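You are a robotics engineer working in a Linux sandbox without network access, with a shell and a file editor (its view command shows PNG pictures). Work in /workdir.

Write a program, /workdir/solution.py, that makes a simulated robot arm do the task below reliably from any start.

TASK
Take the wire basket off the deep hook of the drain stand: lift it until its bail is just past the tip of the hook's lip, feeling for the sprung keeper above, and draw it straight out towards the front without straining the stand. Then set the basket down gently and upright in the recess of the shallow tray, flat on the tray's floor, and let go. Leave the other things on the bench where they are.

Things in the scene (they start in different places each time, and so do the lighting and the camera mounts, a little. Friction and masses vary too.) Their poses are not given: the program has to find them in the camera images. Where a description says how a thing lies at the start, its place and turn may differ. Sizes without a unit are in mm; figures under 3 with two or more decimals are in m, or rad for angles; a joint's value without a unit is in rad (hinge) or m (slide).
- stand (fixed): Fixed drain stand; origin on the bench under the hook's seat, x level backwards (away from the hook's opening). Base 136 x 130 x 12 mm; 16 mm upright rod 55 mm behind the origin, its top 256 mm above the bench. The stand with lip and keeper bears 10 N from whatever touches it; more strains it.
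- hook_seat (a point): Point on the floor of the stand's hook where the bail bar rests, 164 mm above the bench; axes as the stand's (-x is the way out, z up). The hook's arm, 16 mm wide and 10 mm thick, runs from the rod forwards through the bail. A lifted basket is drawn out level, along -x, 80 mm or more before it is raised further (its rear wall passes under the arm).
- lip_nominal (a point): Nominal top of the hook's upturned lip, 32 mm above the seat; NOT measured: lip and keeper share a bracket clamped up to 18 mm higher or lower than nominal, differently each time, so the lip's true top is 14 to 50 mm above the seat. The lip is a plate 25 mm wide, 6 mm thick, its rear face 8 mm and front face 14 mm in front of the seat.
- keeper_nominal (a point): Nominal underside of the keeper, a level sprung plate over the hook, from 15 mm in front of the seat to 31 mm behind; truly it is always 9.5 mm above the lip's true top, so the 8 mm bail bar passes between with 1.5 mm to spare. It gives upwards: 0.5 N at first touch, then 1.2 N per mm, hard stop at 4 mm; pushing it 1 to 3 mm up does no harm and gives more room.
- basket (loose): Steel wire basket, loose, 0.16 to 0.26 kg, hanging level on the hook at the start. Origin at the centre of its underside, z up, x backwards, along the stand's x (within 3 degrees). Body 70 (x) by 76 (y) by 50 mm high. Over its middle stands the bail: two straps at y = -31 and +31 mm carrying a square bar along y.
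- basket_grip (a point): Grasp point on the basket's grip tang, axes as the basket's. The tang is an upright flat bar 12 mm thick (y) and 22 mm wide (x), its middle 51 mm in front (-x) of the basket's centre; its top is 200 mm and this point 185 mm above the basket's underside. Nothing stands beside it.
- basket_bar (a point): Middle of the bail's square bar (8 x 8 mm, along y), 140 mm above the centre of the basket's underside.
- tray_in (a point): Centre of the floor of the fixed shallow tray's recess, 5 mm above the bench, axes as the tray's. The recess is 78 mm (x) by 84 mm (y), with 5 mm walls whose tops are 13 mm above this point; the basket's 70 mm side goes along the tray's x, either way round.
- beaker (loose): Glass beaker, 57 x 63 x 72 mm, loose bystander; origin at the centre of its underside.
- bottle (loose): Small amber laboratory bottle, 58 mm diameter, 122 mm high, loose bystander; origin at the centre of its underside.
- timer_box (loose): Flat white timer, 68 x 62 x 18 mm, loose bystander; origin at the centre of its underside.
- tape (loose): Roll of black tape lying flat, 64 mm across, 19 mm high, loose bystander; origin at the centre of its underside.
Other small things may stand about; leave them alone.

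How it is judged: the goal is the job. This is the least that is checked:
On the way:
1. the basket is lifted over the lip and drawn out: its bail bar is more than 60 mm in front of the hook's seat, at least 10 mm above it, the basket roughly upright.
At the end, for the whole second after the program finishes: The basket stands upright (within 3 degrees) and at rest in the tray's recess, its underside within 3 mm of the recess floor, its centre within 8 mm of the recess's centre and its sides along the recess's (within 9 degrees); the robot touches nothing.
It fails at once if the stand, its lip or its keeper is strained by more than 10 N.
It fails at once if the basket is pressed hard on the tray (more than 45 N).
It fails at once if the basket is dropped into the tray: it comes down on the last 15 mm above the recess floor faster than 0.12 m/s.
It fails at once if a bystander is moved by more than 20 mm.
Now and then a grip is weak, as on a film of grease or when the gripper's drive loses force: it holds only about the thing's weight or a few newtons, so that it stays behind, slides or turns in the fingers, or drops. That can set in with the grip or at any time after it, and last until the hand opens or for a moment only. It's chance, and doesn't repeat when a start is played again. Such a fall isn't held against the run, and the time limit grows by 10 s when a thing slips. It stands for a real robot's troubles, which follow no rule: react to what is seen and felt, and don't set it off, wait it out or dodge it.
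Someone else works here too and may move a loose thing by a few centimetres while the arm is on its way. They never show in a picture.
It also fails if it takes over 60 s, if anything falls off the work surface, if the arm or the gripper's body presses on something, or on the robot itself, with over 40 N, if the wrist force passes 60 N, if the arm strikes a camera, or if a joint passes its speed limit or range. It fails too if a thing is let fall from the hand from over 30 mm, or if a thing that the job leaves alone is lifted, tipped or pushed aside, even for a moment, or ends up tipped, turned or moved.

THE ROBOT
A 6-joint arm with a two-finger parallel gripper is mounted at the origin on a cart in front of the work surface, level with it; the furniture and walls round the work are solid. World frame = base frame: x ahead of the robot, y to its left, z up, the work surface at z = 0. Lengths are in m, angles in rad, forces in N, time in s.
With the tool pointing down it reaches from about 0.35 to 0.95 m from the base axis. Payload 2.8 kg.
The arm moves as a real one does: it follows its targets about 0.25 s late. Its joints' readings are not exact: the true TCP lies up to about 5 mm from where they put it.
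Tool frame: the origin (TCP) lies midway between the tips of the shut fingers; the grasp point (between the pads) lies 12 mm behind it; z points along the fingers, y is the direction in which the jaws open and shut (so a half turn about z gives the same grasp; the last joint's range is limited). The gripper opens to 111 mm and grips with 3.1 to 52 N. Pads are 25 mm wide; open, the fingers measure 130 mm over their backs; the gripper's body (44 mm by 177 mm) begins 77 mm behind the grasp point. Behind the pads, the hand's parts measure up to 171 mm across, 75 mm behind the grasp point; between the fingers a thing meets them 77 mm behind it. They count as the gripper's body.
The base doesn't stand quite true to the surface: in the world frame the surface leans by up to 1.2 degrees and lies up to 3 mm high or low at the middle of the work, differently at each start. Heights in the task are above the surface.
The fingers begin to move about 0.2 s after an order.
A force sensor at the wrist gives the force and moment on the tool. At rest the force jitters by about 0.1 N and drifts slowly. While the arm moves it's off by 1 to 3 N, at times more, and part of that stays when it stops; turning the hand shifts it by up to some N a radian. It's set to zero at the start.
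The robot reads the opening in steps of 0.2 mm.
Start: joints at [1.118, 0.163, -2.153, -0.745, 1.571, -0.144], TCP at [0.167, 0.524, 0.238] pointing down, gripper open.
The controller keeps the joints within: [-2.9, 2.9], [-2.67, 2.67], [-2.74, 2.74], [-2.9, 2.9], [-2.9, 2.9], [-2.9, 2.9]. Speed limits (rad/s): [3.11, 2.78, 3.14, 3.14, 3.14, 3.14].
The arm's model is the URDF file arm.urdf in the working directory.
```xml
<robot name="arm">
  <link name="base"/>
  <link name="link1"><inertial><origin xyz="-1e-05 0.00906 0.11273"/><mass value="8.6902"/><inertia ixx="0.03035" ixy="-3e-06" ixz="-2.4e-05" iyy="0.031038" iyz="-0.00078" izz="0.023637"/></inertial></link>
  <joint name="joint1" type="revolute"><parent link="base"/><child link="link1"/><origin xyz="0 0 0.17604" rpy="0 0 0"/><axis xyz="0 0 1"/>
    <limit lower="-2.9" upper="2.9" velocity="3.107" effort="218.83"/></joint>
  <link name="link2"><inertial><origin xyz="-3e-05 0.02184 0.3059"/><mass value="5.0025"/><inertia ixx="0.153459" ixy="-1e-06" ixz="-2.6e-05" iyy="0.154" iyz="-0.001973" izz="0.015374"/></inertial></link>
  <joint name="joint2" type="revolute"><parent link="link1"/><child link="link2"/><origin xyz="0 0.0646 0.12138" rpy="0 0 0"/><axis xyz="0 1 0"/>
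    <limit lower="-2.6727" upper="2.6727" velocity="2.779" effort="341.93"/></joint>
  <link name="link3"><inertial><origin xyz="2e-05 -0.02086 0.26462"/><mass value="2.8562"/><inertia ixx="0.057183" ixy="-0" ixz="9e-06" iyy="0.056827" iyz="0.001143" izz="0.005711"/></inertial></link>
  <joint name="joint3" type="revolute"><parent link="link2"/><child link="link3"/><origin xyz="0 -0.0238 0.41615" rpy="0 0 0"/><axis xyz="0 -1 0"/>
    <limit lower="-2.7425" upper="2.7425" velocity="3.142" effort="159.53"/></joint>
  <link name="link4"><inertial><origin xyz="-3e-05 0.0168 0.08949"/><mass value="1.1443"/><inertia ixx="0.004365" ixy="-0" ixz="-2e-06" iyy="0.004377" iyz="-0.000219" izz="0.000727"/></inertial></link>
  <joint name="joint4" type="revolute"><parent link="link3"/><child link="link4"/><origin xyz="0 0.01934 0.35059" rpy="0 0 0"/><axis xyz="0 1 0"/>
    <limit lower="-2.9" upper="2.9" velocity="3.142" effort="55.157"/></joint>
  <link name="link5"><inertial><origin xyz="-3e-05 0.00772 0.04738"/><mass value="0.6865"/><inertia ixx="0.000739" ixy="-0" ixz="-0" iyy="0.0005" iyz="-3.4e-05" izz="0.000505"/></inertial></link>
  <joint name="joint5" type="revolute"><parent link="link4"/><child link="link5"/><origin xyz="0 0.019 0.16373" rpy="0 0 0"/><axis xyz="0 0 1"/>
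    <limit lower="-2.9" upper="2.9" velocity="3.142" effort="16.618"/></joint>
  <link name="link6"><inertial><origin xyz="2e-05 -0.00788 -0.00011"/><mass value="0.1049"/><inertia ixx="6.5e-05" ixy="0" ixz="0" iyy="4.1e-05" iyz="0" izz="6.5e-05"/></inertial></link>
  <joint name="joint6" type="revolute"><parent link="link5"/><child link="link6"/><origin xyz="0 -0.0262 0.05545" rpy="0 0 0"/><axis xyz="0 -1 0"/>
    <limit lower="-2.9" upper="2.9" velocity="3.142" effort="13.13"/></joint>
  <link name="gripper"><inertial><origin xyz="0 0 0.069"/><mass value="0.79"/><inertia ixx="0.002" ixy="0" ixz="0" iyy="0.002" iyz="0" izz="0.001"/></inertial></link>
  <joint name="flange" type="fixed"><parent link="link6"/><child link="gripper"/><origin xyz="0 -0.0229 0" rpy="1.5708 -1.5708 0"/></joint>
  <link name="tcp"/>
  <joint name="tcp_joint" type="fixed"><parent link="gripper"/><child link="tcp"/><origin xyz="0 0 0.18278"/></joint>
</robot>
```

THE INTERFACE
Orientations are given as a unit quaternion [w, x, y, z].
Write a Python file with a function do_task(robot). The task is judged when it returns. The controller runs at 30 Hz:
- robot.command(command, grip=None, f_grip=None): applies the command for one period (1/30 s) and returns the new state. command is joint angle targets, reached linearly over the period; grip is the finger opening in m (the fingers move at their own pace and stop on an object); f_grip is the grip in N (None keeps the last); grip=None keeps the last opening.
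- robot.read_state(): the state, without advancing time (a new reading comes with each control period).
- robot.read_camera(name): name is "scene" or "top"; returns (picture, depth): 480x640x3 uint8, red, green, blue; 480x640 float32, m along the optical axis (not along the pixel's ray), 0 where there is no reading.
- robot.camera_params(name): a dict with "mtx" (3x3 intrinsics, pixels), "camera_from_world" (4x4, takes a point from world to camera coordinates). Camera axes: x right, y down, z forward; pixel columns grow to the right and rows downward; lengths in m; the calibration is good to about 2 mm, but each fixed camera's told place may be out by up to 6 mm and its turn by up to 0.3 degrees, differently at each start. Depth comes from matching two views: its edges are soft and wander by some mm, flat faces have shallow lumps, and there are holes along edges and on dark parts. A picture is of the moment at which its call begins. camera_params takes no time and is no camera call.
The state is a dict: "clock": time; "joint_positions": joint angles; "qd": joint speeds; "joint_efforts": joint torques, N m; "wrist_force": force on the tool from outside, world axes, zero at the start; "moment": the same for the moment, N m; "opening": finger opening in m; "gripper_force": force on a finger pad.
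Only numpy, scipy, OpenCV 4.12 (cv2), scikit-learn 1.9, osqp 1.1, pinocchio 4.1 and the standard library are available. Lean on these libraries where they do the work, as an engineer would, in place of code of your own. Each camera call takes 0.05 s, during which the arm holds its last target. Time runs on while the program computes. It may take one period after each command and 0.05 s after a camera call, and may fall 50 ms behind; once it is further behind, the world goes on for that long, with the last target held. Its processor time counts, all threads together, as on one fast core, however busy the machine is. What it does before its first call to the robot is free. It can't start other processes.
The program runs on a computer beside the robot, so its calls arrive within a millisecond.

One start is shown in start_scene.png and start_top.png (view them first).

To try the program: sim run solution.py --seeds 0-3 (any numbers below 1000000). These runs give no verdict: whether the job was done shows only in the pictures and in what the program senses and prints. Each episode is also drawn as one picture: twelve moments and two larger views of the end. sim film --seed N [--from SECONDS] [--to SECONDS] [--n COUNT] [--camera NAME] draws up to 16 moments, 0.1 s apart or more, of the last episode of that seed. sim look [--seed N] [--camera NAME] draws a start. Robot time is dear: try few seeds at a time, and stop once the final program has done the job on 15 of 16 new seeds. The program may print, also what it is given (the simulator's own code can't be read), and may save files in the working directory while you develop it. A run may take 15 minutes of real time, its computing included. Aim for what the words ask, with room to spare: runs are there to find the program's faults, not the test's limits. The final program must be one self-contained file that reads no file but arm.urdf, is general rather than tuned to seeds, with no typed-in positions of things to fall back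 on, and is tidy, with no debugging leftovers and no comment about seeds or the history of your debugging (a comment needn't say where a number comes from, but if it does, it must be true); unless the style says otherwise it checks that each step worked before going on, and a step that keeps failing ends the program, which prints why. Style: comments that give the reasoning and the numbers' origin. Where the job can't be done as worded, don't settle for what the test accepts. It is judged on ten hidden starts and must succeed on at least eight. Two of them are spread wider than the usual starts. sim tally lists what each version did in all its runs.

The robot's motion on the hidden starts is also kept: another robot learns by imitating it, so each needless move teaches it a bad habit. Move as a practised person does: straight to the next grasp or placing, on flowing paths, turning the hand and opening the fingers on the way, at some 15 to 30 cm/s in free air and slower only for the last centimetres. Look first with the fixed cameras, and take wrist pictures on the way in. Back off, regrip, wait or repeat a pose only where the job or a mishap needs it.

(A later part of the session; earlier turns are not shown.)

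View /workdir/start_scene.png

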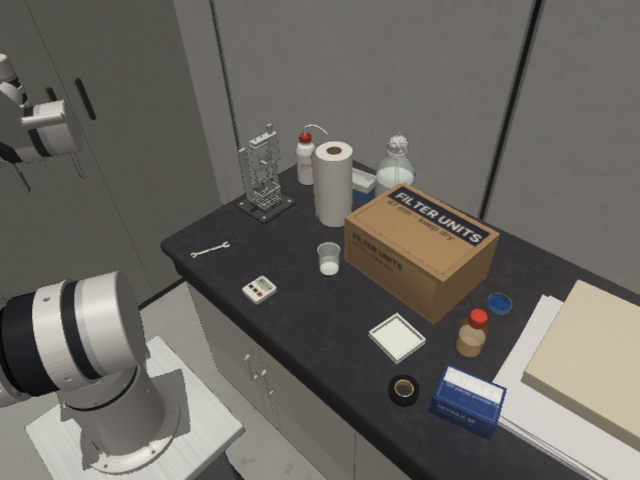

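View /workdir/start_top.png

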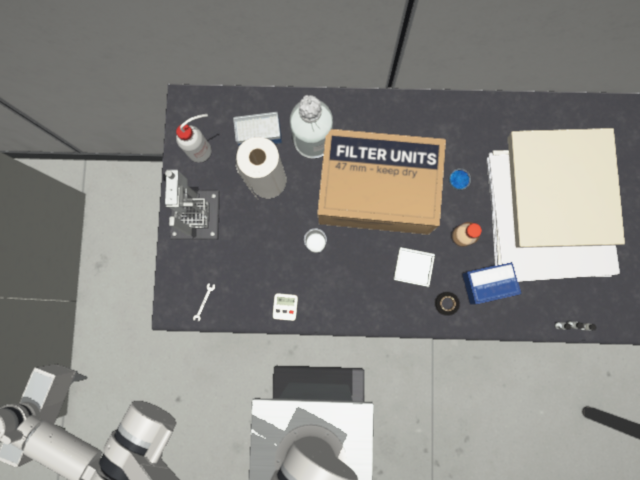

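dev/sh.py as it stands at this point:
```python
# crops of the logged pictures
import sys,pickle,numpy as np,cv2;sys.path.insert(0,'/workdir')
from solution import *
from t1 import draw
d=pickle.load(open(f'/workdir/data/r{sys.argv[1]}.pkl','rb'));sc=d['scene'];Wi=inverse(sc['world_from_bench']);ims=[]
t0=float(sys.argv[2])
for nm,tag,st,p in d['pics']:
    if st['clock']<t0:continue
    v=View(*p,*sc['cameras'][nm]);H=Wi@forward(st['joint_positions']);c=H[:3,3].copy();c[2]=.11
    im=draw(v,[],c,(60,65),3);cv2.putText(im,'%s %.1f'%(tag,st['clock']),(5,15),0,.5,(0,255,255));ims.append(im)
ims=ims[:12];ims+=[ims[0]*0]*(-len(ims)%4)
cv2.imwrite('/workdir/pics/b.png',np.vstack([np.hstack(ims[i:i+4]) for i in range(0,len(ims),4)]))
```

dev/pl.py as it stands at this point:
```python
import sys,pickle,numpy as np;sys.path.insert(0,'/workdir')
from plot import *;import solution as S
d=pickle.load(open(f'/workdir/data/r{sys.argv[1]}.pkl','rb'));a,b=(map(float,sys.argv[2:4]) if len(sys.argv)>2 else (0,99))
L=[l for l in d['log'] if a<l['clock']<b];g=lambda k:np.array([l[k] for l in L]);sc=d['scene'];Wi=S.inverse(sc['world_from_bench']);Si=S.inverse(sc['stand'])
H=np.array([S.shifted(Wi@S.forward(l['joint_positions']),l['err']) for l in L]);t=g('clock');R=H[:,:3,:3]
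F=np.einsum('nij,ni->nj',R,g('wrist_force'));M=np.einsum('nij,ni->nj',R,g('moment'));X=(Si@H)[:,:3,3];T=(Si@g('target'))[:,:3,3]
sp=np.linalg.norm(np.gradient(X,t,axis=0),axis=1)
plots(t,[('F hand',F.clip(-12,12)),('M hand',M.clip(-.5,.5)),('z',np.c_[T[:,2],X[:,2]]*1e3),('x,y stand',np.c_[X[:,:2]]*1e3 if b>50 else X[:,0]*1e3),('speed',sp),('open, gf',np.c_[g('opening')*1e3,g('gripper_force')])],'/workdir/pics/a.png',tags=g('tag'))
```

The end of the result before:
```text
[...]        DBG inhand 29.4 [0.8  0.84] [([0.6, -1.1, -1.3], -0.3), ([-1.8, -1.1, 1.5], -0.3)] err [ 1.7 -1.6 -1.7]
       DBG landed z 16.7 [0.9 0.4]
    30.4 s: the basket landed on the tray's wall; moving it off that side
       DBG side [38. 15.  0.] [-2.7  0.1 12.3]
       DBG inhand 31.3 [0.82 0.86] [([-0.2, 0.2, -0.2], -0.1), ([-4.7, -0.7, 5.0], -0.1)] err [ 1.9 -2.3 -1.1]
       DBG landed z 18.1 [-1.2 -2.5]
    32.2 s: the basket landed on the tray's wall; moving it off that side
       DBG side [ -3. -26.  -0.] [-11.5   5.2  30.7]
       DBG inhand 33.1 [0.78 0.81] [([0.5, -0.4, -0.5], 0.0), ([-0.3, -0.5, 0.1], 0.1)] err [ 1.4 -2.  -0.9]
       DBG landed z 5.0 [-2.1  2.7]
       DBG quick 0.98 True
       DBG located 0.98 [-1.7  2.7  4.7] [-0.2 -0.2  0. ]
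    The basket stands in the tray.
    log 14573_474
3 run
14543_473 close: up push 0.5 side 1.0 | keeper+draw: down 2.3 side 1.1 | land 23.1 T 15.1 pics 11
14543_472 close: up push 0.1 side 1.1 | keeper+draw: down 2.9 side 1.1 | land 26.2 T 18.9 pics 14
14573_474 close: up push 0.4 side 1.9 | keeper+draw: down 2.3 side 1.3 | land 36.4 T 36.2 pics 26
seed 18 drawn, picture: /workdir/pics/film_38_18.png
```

```bash
cd /workdir/dev; python k.py 14518_436 | tail -22; python sh.py 14573_474 10; python pl.py 14573_474 18 34
```

View /workdir/pics/b.png

View /workdir/pics/a.png

```text
   tilt 10 0.022 3.12 clear -inf upright -inf
   tilt 25 0.022 2.77 clear -inf upright 0.213
   tilt 25 0.022 2.77 clear -inf upright 0.168
   tilt 10 0.022 3.12 clear -inf upright 0.144
   tilt 10 0.022 3.12 clear -inf upright -inf
   tilt 25 0.022 2.77 clear -inf upright 0.168
14518_436 55 [-1.26  0.49 -2.41 -0.49  2.13 -2.68] [0.05 0.09 0.14 -inf -inf 0.2  0.2 ]
14518_436 40 [-1.19  0.47 -2.58 -0.93  2.04 -2.49] [0.05 -inf -inf -inf -inf 0.2  0.2 ]
14518_436 25 None [-inf -inf -inf -inf -inf  0.2  0.2]
14518_436 10 None [-inf -inf -inf -inf 0.19 0.2  0.18]
14518_436 10 None [-inf -inf -inf -inf 0.19 0.2  0.18]
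14518_436 25 None [-inf -inf -inf -inf -inf  0.2  0.2]
14518_436 40 [-1.19  0.47 -2.58 -0.93  2.04  0.65] [0.05 -inf -inf -inf -inf 0.2  0.2 ]
14518_436 55 [-1.26  0.49 -2.41 -0.49  2.13  0.46] [0.05 0.09 0.14 -inf -inf 0.2  0.2 ]
14518_436 25 None [-inf -inf -inf -inf -inf 0.15 0.15]
14518_436 10 None [-inf -inf -inf -inf -inf 0.15 0.13]
14518_436 10 None [-inf -inf -inf -inf -inf 0.15 0.13]
14518_436 25 None [-inf -inf -inf -inf -inf 0.15 0.15]
14518_436 25 None [-inf -inf -inf -inf -inf 0.11 0.11]
14518_436 10 None [-inf -inf -inf -inf 0.11 0.11 0.09]
14518_436 10 None [-inf -inf -inf -inf 0.11 0.11 0.09]
14518_436 25 None [-inf -inf -inf -inf -inf 0.11 0.11]
```

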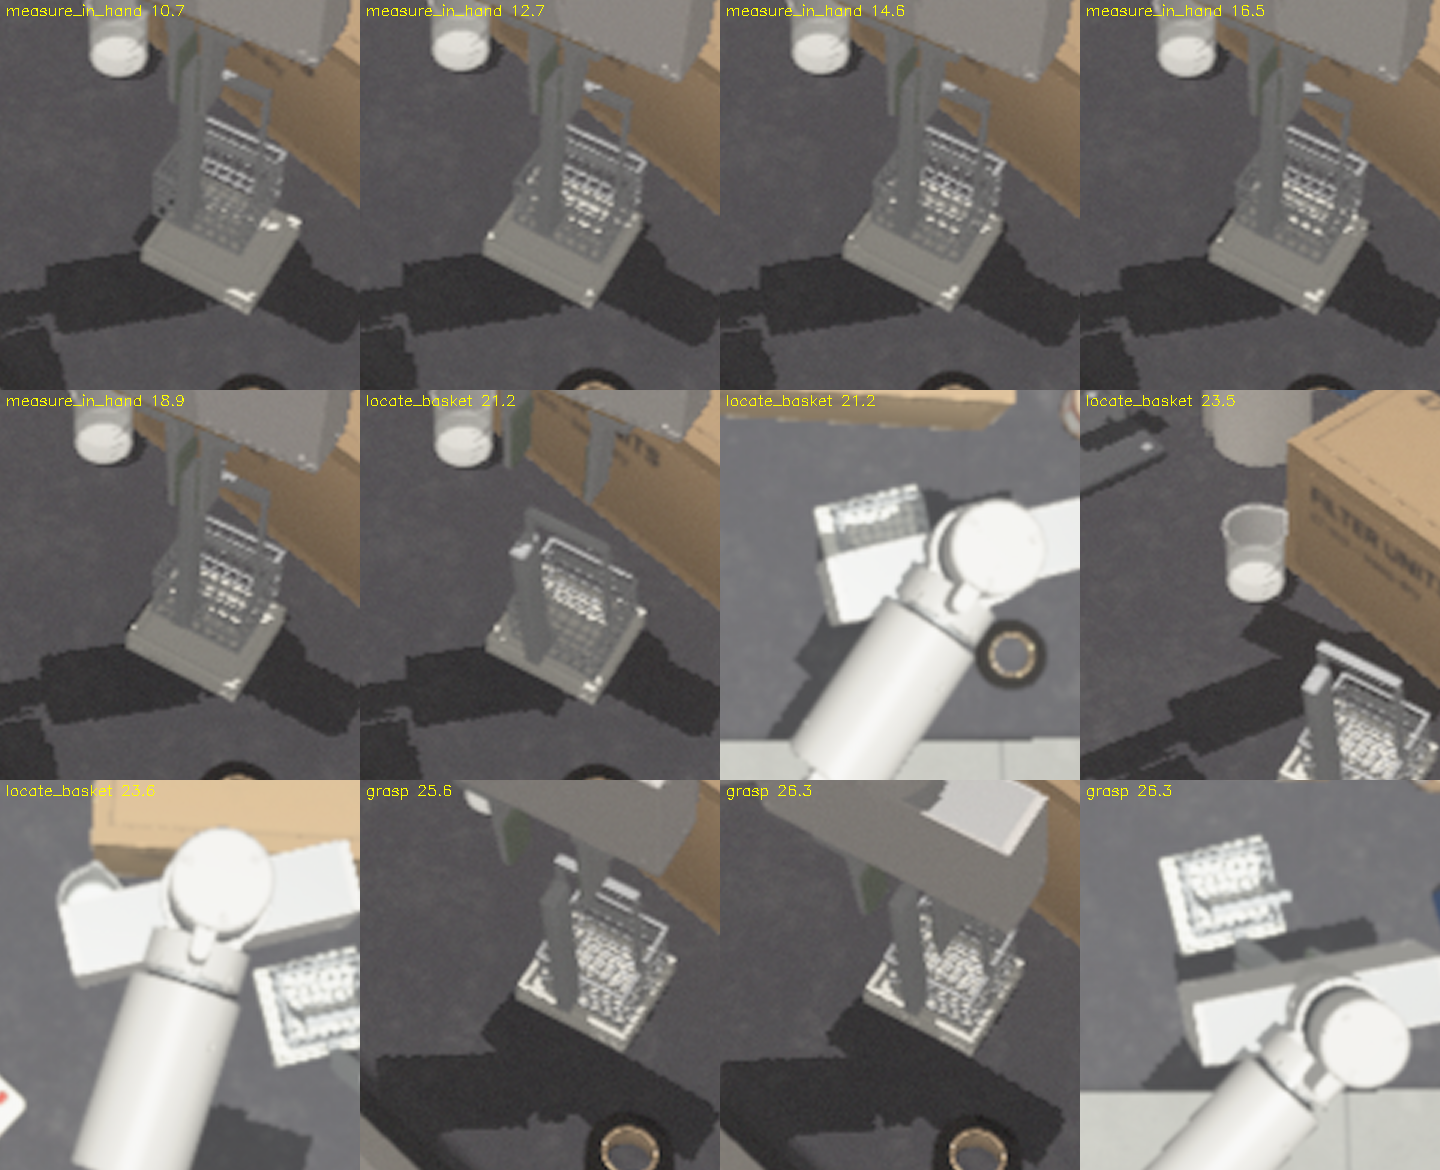

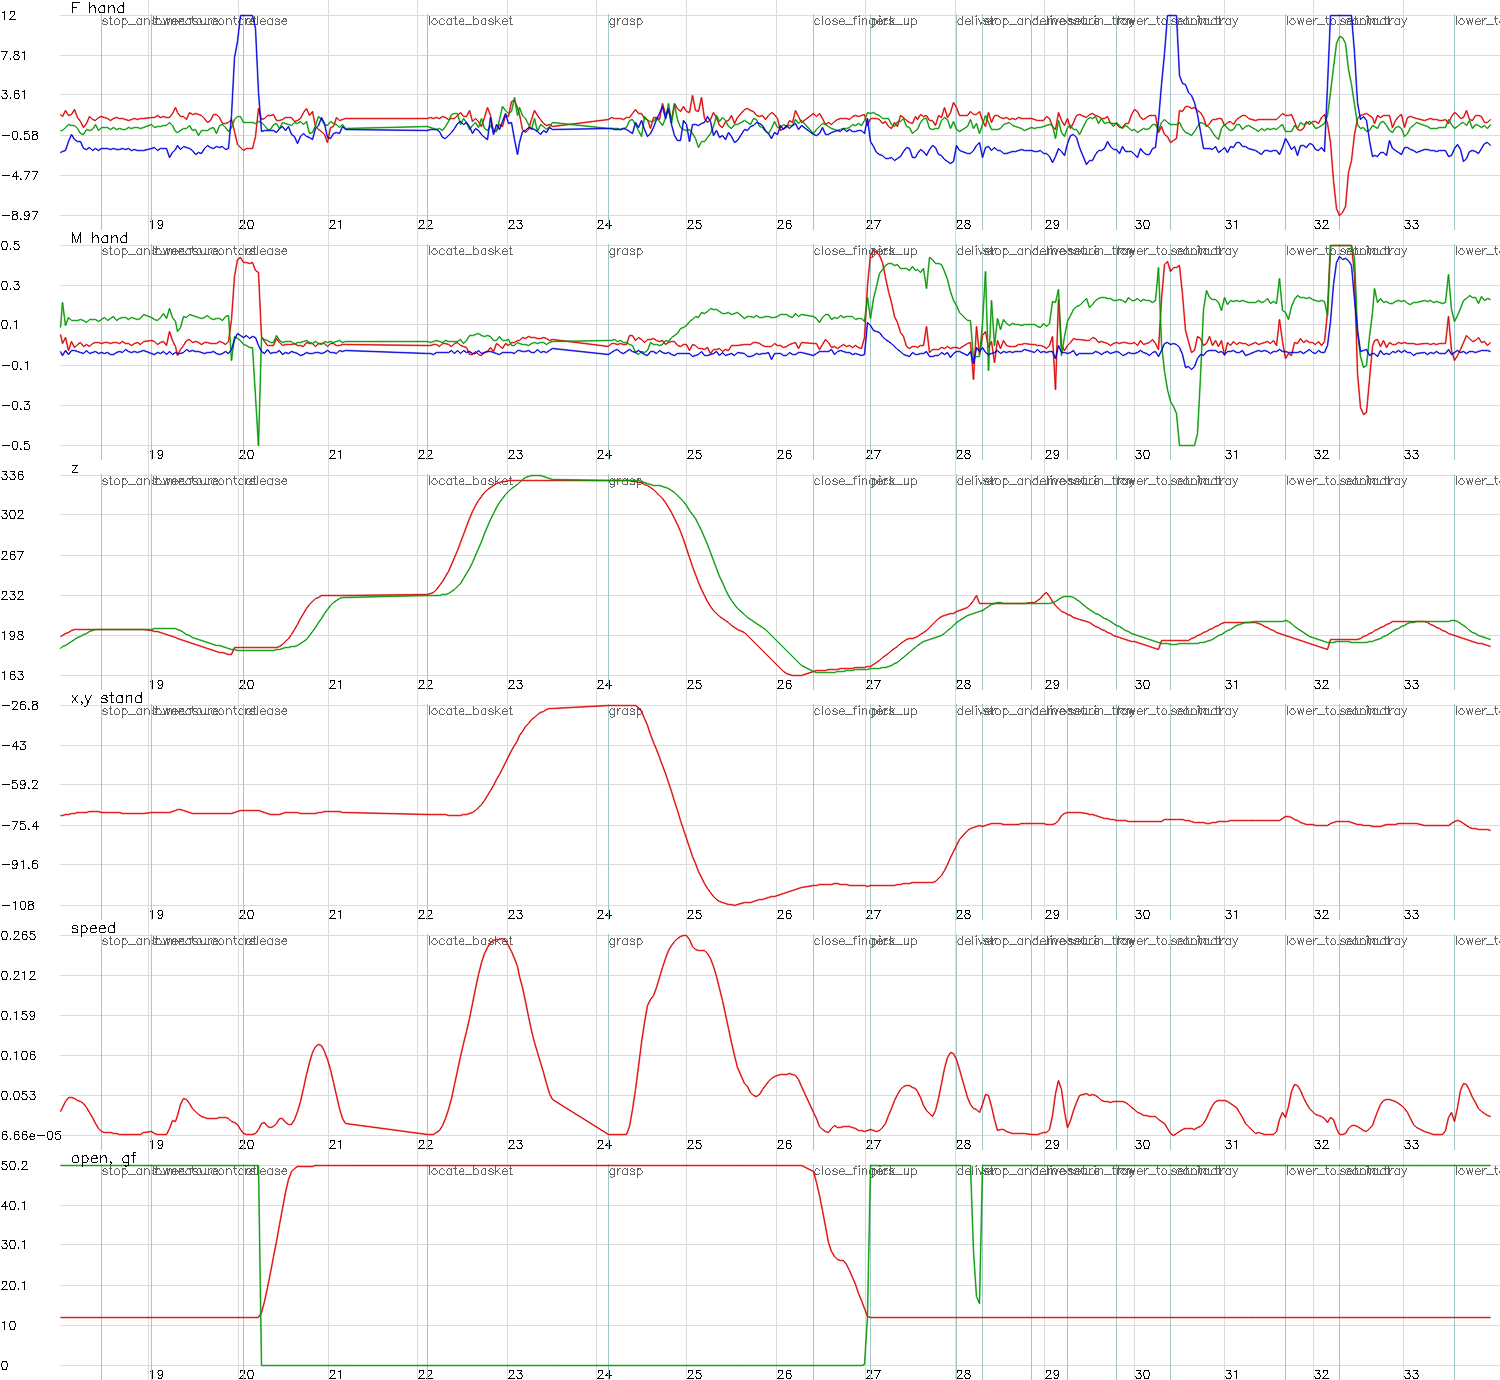

